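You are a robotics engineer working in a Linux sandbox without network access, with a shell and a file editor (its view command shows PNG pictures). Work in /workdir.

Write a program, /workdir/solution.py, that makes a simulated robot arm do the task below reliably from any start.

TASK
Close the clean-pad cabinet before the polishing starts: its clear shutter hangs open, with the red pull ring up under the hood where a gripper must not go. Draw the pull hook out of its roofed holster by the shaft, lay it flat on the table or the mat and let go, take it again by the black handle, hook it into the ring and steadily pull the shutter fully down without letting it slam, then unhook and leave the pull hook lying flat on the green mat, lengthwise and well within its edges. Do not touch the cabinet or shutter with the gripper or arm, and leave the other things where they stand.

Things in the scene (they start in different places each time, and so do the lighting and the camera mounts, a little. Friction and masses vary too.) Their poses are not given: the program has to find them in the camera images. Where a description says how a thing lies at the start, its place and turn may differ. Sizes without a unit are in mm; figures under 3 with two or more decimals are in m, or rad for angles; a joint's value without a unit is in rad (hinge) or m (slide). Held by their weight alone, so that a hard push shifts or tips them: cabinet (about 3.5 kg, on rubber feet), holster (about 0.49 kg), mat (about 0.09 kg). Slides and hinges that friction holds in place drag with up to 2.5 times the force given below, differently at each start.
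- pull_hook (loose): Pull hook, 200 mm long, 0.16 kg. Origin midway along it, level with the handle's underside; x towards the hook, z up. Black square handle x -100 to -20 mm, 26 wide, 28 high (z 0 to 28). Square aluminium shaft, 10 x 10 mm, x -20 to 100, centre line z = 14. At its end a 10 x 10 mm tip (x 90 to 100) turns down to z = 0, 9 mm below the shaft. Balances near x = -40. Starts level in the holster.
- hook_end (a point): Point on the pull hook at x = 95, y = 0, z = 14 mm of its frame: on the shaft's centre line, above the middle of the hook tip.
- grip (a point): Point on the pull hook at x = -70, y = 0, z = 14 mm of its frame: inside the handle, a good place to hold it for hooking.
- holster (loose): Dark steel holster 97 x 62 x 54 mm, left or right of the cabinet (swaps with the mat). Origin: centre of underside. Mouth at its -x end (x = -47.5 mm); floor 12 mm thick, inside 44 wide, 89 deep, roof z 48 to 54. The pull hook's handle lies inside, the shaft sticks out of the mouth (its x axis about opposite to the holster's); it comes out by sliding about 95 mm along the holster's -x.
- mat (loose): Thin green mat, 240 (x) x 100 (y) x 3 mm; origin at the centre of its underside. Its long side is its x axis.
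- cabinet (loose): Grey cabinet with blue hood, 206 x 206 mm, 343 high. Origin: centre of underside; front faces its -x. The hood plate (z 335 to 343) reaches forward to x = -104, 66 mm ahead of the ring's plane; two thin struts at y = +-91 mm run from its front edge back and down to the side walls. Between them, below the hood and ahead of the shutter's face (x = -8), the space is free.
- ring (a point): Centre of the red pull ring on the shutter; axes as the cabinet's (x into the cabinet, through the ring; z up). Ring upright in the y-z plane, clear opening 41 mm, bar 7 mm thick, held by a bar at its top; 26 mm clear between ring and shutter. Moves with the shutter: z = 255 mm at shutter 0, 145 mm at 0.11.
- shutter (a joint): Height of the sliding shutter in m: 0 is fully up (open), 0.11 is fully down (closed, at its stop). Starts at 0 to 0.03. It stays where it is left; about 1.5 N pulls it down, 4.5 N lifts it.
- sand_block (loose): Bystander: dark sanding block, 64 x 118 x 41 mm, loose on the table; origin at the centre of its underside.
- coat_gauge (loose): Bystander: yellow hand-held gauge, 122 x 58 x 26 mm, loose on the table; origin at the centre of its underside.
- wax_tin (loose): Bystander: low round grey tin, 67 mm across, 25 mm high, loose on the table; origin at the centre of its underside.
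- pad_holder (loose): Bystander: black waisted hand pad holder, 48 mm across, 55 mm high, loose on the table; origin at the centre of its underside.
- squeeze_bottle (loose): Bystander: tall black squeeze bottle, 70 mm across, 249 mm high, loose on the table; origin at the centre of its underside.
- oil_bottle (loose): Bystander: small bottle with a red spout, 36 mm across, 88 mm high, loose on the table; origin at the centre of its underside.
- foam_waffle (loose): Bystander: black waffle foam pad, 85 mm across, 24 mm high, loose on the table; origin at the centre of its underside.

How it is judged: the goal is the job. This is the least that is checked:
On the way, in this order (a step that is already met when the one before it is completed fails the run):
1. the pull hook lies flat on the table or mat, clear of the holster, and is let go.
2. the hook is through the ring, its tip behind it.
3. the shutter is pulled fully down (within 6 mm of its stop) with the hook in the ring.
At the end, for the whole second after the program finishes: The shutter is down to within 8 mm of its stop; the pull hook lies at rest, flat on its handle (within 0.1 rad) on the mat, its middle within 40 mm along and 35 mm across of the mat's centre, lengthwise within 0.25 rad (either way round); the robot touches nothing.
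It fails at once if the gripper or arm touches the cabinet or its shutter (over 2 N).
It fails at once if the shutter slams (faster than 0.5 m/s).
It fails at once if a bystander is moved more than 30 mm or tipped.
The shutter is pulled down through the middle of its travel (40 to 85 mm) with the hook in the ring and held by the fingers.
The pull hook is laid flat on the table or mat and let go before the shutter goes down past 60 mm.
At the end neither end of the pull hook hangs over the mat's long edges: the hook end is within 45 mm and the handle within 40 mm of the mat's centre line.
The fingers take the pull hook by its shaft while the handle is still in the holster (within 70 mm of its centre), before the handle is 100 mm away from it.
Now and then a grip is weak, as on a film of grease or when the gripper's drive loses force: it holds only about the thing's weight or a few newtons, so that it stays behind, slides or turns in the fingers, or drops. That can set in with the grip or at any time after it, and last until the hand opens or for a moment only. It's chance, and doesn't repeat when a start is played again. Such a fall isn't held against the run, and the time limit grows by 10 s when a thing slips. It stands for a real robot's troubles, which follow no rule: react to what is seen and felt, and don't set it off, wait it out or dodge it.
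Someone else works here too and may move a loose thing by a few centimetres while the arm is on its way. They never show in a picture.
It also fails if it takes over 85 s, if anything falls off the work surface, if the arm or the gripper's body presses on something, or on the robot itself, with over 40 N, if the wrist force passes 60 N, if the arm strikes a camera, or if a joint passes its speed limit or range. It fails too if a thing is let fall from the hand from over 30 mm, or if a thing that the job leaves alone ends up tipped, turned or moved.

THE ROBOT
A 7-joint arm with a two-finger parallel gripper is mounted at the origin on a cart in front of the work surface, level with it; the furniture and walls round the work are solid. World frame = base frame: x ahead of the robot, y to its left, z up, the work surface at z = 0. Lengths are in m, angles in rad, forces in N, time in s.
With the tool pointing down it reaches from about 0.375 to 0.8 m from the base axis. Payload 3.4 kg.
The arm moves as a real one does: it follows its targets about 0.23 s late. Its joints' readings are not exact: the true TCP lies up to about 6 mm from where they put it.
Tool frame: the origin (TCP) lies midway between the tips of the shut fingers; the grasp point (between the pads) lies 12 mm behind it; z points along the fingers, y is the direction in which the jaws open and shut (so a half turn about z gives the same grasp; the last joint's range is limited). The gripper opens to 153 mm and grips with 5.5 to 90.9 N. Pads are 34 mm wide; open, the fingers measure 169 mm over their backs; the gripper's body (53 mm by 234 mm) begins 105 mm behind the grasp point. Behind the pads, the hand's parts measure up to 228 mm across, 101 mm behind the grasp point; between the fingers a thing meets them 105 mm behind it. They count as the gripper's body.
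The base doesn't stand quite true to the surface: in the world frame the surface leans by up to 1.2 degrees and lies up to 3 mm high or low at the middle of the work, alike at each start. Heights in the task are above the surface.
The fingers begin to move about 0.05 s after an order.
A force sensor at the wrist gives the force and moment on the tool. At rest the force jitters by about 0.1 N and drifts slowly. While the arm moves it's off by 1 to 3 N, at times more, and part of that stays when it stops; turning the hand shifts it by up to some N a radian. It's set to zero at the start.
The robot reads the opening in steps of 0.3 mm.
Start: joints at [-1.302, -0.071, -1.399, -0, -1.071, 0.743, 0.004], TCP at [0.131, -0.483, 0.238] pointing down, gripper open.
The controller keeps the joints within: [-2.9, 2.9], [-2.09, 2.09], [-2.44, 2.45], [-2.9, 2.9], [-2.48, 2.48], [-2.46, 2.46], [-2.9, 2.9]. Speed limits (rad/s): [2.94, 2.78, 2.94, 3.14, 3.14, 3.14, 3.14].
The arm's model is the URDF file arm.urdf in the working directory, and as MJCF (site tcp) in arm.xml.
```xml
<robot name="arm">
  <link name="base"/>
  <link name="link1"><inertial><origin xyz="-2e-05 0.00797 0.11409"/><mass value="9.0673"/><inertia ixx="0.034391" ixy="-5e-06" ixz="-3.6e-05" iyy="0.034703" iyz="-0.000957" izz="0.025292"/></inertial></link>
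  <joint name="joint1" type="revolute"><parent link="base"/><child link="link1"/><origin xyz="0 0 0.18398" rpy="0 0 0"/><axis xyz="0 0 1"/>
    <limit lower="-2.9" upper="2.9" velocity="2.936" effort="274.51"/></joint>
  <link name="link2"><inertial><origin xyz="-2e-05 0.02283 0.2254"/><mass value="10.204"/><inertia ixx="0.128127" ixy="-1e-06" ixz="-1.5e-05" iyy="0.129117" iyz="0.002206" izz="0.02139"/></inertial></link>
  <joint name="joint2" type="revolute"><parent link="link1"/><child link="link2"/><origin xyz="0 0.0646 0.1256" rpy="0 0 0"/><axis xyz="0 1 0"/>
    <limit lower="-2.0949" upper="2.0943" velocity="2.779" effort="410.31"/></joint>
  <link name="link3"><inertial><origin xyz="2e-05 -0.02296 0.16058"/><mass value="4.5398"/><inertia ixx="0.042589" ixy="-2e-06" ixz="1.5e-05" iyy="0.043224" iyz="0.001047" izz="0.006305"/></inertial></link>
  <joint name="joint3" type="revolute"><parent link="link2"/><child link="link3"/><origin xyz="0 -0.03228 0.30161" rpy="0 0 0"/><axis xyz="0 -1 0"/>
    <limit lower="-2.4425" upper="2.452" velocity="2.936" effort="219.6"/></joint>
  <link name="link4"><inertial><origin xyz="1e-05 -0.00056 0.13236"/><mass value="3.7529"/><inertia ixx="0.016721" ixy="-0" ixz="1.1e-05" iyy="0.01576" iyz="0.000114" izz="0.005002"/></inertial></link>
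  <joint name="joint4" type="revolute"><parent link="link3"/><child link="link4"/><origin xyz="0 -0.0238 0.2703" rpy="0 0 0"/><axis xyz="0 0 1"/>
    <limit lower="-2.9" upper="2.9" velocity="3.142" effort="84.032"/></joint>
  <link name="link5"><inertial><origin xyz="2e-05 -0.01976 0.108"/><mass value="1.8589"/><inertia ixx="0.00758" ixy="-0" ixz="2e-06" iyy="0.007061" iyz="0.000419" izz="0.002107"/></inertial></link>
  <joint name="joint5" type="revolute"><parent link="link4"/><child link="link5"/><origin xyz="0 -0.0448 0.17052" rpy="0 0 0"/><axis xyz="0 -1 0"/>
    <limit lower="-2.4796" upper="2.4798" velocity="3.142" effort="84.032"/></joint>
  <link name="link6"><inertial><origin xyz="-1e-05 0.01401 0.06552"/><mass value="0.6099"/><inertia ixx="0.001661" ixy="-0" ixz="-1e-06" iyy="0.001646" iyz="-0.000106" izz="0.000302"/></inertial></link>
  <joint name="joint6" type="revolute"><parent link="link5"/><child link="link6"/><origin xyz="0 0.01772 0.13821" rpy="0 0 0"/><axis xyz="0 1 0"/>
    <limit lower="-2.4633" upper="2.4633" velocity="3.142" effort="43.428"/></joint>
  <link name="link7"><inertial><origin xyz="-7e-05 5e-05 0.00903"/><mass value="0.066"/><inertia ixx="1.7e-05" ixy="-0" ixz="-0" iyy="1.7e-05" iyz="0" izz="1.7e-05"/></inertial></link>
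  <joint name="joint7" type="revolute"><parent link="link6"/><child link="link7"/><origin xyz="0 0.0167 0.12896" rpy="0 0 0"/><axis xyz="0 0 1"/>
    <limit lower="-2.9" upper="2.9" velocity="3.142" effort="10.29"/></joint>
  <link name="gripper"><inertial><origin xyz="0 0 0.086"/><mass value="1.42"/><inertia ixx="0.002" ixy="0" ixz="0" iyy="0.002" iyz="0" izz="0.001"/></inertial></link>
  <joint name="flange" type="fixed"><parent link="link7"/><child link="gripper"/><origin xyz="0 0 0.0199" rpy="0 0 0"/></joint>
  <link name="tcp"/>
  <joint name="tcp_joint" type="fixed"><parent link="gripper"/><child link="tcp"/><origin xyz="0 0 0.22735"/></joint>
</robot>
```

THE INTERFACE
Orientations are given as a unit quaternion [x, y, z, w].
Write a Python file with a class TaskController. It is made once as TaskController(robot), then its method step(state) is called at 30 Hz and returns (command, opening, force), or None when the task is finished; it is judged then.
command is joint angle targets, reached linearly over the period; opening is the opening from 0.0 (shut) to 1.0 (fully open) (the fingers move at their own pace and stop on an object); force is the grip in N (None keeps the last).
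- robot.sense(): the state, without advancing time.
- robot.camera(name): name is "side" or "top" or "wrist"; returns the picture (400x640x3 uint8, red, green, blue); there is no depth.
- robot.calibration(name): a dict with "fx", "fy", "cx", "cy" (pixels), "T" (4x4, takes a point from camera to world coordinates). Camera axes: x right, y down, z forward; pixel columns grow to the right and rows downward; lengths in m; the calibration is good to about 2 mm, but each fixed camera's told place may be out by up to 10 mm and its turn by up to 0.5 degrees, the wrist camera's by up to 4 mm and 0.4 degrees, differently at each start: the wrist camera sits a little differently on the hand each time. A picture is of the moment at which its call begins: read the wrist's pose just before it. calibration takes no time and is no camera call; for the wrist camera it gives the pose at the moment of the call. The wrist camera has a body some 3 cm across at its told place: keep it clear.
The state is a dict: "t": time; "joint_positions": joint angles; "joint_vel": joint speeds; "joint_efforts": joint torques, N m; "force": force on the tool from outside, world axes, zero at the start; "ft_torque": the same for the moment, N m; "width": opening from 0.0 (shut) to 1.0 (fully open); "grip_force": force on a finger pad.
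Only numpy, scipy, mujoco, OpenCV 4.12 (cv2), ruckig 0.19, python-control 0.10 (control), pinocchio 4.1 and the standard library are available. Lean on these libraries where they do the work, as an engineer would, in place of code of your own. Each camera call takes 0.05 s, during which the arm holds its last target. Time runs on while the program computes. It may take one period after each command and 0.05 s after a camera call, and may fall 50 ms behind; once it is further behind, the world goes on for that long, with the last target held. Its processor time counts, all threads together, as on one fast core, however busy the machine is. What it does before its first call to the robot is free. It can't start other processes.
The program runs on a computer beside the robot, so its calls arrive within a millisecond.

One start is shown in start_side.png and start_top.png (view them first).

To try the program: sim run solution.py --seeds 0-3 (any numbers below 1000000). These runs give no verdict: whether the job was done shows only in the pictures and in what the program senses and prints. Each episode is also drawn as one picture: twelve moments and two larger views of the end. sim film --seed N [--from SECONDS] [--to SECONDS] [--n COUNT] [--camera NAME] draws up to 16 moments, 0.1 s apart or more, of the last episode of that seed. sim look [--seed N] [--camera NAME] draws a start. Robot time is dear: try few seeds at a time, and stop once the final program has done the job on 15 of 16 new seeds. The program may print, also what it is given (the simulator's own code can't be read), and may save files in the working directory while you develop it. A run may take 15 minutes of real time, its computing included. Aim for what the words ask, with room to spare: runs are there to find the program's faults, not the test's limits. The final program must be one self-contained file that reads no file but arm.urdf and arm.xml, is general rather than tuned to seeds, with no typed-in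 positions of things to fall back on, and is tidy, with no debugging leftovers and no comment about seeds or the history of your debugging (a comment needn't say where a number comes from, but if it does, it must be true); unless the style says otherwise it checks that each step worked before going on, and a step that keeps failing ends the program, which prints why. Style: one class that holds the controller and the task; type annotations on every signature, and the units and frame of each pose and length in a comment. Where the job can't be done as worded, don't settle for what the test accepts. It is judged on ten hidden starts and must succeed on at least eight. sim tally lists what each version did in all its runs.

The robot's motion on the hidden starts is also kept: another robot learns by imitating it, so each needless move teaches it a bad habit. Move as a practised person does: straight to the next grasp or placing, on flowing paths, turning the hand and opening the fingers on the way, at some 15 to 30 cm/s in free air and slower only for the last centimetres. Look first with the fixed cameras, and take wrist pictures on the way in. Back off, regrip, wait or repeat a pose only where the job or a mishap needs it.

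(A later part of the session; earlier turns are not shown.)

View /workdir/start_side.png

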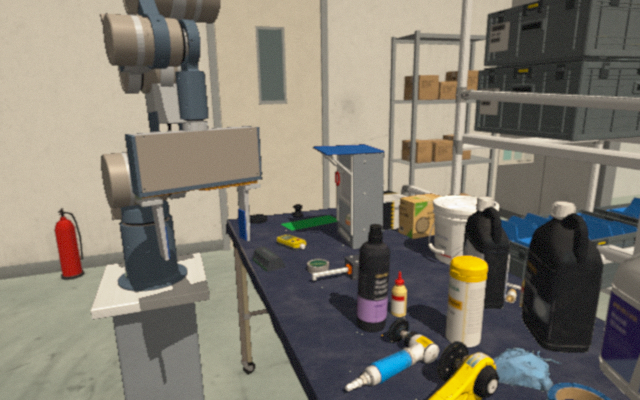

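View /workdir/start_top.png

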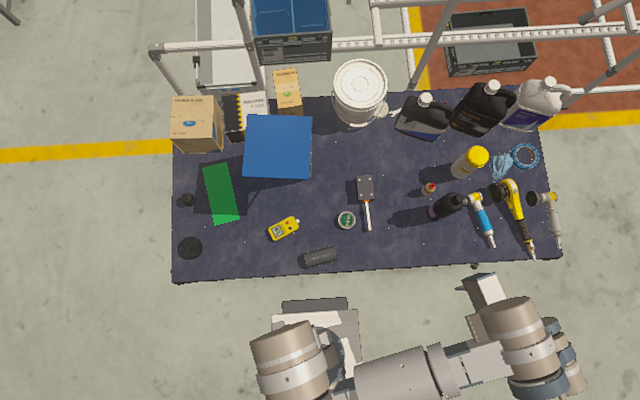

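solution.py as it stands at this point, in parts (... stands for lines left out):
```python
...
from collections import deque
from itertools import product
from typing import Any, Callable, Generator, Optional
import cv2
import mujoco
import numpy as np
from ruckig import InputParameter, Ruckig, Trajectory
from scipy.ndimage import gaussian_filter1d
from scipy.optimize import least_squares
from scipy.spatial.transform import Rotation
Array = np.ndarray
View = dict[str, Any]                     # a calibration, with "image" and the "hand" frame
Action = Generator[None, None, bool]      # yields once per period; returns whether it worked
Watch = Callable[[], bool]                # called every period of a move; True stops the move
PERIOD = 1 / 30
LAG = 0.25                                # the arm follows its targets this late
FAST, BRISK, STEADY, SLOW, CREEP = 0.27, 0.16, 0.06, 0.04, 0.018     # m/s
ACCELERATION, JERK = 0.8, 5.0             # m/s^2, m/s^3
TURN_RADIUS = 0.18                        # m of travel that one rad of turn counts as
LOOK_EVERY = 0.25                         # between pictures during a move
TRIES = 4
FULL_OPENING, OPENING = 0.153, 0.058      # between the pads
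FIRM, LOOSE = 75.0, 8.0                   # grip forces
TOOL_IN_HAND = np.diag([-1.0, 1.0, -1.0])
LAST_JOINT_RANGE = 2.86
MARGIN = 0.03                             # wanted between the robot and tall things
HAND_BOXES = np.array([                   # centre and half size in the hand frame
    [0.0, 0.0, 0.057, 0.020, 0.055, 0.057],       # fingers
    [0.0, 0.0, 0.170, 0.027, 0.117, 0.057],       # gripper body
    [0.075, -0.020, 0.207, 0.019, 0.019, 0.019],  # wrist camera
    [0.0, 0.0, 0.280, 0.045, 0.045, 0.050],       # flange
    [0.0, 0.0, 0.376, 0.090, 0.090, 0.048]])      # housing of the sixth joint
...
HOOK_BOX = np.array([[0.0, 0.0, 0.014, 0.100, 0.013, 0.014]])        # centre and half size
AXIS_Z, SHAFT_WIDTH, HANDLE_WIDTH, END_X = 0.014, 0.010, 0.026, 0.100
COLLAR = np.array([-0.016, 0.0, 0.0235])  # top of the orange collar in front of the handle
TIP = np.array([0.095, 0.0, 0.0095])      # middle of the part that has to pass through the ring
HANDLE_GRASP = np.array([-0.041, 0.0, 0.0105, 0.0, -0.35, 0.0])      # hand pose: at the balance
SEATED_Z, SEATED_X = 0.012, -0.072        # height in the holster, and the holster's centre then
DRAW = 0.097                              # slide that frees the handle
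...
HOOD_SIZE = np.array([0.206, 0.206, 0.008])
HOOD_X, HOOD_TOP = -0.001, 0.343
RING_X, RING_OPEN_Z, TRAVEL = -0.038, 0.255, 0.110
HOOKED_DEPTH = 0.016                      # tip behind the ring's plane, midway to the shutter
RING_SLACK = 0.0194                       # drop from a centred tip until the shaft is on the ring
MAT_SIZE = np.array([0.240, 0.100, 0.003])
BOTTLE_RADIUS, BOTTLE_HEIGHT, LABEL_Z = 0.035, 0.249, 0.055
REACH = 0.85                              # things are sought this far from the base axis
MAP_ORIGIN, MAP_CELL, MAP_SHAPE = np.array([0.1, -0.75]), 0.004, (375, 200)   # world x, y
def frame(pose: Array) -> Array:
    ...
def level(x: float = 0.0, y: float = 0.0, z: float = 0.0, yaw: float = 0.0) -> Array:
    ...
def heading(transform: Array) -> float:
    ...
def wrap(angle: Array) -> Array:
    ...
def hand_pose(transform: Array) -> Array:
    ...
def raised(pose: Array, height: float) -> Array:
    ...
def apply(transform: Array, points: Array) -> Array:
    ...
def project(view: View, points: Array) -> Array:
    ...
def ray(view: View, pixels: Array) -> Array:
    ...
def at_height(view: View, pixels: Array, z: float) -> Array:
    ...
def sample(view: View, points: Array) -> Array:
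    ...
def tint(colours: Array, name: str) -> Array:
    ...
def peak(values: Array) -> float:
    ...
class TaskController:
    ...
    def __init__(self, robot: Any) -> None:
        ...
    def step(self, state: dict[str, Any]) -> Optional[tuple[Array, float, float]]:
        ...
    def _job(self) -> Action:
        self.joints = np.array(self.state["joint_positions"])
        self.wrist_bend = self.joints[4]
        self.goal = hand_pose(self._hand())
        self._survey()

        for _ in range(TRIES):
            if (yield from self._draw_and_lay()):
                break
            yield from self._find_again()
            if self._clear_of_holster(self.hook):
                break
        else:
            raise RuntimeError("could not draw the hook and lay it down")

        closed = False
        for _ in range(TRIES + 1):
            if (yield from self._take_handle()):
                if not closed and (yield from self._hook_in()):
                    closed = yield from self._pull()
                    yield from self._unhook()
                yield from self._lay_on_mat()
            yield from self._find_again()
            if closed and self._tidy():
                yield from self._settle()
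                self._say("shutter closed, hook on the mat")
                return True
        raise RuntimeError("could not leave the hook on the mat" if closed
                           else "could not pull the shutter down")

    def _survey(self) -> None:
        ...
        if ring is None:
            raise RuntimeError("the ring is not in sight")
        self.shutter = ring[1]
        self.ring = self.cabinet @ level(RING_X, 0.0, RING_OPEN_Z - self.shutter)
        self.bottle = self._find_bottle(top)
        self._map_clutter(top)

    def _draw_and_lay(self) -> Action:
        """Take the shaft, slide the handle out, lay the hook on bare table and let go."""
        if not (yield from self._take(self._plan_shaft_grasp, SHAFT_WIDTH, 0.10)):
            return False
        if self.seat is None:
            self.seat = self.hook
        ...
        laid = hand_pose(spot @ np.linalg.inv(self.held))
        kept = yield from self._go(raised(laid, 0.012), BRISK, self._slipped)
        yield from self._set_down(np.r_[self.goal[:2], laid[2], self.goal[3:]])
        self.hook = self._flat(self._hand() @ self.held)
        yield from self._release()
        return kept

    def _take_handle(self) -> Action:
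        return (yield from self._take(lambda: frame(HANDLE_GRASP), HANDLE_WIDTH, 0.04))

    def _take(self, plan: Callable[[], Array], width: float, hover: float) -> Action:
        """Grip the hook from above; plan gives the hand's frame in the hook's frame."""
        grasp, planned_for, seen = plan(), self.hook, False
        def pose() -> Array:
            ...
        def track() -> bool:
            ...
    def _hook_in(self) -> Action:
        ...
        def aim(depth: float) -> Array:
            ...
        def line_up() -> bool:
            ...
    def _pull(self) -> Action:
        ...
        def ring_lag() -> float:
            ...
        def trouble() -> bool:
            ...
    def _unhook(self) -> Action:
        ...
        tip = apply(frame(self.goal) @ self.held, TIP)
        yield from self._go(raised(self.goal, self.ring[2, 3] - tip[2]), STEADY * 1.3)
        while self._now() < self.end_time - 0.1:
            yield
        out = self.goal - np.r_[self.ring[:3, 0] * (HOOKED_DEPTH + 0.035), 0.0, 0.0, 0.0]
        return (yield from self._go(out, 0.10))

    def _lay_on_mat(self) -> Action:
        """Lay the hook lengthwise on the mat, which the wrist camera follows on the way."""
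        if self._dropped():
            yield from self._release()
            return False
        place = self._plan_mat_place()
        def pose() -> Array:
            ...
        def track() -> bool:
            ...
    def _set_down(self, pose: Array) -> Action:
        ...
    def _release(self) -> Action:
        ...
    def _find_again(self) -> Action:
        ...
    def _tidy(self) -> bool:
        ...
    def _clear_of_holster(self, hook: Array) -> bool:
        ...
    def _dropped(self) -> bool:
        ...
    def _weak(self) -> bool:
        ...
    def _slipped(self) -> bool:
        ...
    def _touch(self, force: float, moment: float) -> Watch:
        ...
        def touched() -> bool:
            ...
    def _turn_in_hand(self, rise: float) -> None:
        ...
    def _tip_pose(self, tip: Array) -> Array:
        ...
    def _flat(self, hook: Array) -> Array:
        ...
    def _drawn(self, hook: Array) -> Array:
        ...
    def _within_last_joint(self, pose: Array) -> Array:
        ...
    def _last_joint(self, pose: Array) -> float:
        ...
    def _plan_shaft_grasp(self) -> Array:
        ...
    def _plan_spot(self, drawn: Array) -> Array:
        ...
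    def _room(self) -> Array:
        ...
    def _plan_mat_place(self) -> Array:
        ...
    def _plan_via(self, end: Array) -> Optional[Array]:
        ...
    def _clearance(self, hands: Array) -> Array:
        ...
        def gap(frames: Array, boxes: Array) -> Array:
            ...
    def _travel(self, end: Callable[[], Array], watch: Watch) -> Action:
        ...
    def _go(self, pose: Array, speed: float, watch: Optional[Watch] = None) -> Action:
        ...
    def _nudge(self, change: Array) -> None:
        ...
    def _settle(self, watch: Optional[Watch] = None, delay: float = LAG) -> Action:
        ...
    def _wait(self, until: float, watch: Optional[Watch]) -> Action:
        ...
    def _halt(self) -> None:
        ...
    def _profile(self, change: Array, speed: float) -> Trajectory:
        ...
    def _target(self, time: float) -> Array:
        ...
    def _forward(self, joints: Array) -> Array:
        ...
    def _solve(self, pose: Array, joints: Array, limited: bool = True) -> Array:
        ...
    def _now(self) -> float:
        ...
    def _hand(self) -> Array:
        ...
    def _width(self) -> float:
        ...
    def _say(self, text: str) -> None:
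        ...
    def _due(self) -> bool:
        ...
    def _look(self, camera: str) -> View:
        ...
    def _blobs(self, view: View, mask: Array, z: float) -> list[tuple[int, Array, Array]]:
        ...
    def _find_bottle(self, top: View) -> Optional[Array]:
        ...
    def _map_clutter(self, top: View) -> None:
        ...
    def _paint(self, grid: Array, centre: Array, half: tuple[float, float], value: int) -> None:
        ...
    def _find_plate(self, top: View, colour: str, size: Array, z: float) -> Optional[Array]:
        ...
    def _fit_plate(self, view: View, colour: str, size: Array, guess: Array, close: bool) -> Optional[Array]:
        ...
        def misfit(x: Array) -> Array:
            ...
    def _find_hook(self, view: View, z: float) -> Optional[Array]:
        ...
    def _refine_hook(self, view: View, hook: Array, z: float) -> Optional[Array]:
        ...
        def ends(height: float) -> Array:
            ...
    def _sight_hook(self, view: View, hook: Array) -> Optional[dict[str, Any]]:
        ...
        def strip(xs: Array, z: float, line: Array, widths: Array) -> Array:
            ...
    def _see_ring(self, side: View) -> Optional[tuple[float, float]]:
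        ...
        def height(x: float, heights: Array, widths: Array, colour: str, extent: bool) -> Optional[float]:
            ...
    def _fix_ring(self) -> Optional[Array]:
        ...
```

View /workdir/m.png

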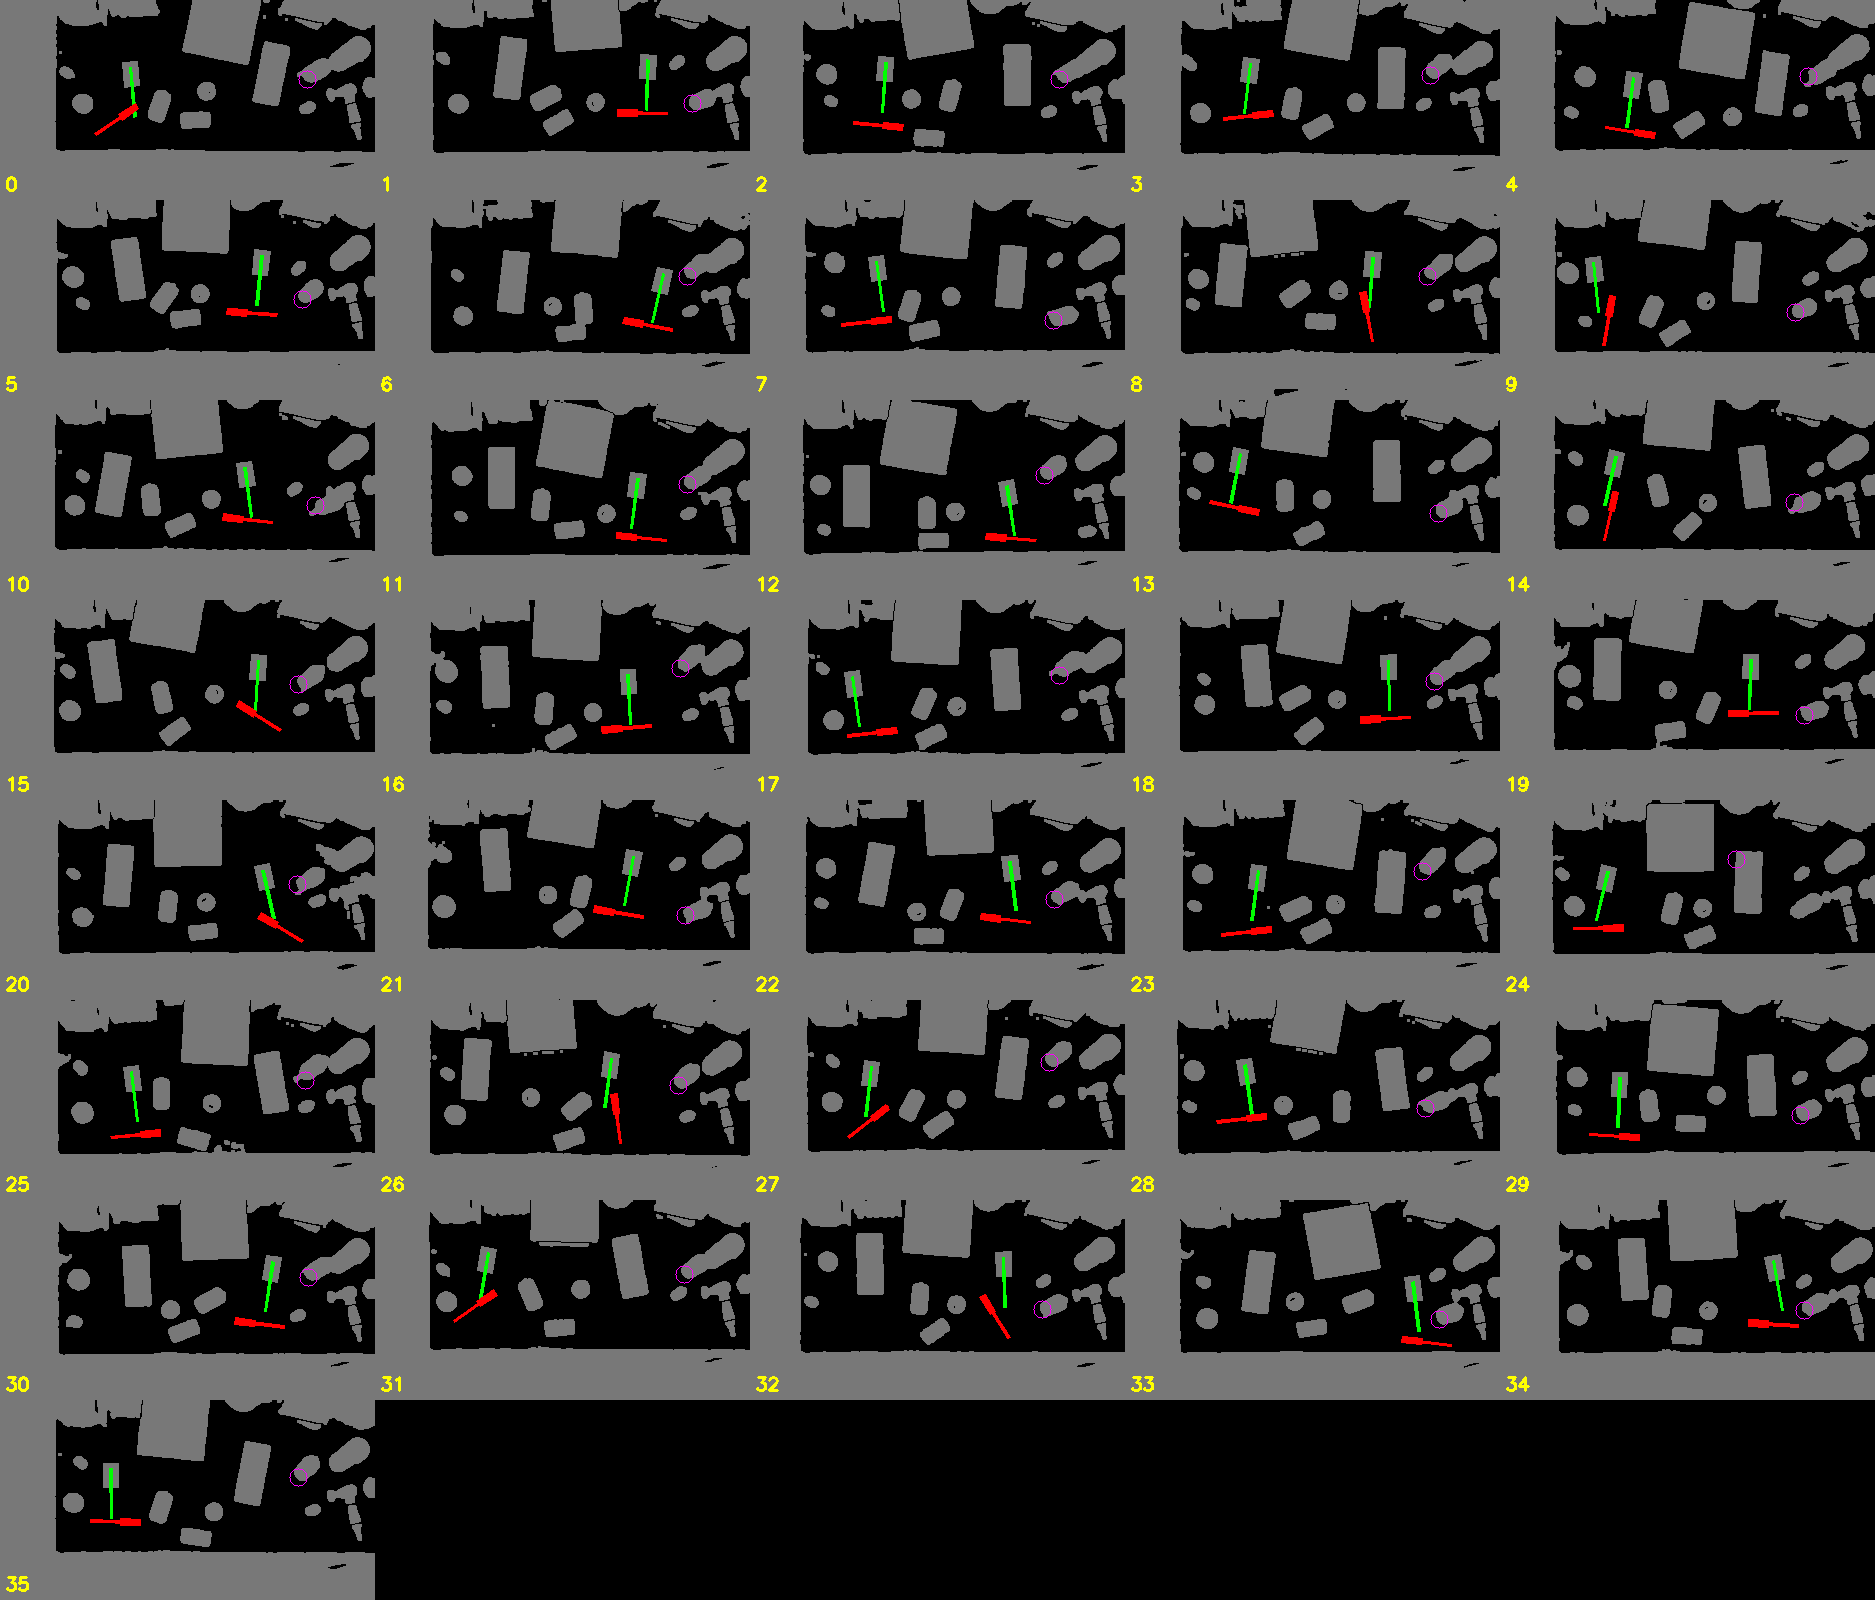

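```bash
cd /workdir; cat > dev.py <<'E'
import sys,os,glob,pickle,time
sys.path.insert(0,'/workdir')
import numpy as np
import solution as S
np.set_printoptions(precision=1,suppress=True,linewidth=200)
def P(T): return None if T is None else np.r_[T[:3,3]*1000,np.degrees(S.heading(T))].round(1)
class TaskController(S.TaskController):
    def __init__(s,robot):
        super().__init__(robot)
        s.n=len(glob.glob('/workdir/d/r*.pkl'));s.f=open(f'/workdir/d/r{s.n}.pkl','wb');print('record',s.n)
        for name in ('_draw_and_lay','_take_handle','_hook_in','_pull','_unhook','_lay_on_mat','_set_down','_release','_find_again'):
            setattr(s,name,s.wrapgen(name,getattr(s,name)))
    def wrapgen(s,name,f):
        def g(*a):
            t=s._now();s.put(('ev',t,name));r=yield from f(*a)
            if name not in('_release',) and (not r or os.path.exists('/workdir/VERBOSE')):print(f'  {name} {t:.1f}-{s._now():.1f} {r} hook {P(s.hook)} sh {s.shutter*1e3:.1f} ring {P(s.ring)} w {s.held_width*1e3:.1f}')
            return r
        return g
    def put(s,x): pickle.dump(x,s.f);s.f.flush()
    def _look(s,c):
        v=super()._look(c);w=dict(v);w['image']=v['image'].astype('u1')
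        s.put(('pic',s.look_time,c,w,dict(held=s.held,hook=s.hook,mat=s.mat,cabinet=s.cabinet,ring=s.ring,bottle=s.bottle)));return v
    def step(s,st):
        o=super().step(st);s.put(('st',st['t'],st,o,s._forward(st['joint_positions']),s.goal));return o
E
cat > rec.py <<'E'
import pickle,cv2,numpy as np,sys
def load(n):
    f=open(f'/workdir/d/r{n}.pkl','rb');o=[]
    while 1:
        try:o.append(pickle.load(f))
        except Exception:return o
if __name__=='__main__':
    n,cam,a,b=sys.argv[1],sys.argv[2],float(sys.argv[3]),float(sys.argv[4]);k=int(sys.argv[5]) if len(sys.argv)>5 else 9
    ps=[x for x in load(n) if x[0]=='pic' and x[2] in cam and a<=x[1]<=b]
    if len(ps)>k: ps=[ps[int(i)] for i in np.linspace(0,len(ps)-1,k)]
    t=[]
    for _,tt,c,v,_ in ps:
        r=v['image'][...,::-1].copy()
        if c=='side':r=cv2.resize(r[130:260,240:448],(640,400),interpolation=cv2.INTER_CUBIC)
        if c=='top':r=cv2.resize(r[110:310,160:480],(640,400),interpolation=cv2.INTER_CUBIC)
        cv2.putText(r,f"t={tt:.2f}",(5,390),0,.7,(0,255,255),2);t.append(r)
    while len(t)%3:t.append(t[0]*0)
    cv2.imwrite('m.png',np.vstack([np.hstack(t[i:i+3]) for i in range(0,len(t),3)]))
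E
touch VERBOSE; sim run dev.py --seeds 3-3
```

```text
seed 3: ran (22.85 s)
  peaks (forces smoothed over 0.04 s; joint_speed as a share of its limit): {'wrist_N': 29.04, 'joint_speed': 0.61}; upsets: ['cabinet was moved 25 mm at 3.0 s']
  printed:
    record 0
      _set_down 6.7-7.7 True hook [ 554.2 -335.6    4.2  179.2] sh 23.7 ring [668.9 -86.7 231.3   4.6] w 9.7
      _draw_and_lay 0.1-7.8 True hook [ 441.2 -318.7   -8.1  -89.2] sh 23.7 ring [668.9 -86.7 231.3   4.6] w 9.7
      _take_handle 7.8-9.9 True hook [ 442.4 -319.4   -9.   -88.9] sh 23.7 ring [668.9 -86.7 231.3   4.6] w 25.5
      _hook_in 9.9-13.9 True hook [ 442.4 -319.4   -9.   -88.9] sh 24.2 ring [654.8 -63.3 220.9   4.7] w 25.5
      _pull 13.9-16.4 True hook [ 442.4 -319.4   -9.   -88.9] sh 106.8 ring [654.8 -63.3 138.3   4.7] w 25.5
      _unhook 16.4-17.3 True hook [ 442.4 -319.4   -9.   -88.9] sh 106.8 ring [654.8 -63.3 138.3   4.7] w 25.5
      _set_down 19.2-20.3 True hook [ 442.4 -319.4   -9.   -88.9] sh 106.8 ring [654.8 -63.3 138.3   4.7] w 25.5
      _lay_on_mat 17.3-20.5 True hook [628.9 210.8   2.3  -8.1] sh 106.8 ring [654.8 -63.3 138.3   4.7] w 25.5
      _find_again 20.5-21.4 True hook [629.4 211.5   3.2  -8.1] sh 106.8 ring [654.8 -63.3 138.3   4.7] w 25.5
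    21.6 s: shutter closed, hook on the mat
seed 3 drawn, picture: /workdir/pics/film_39_3.png
1 run
```

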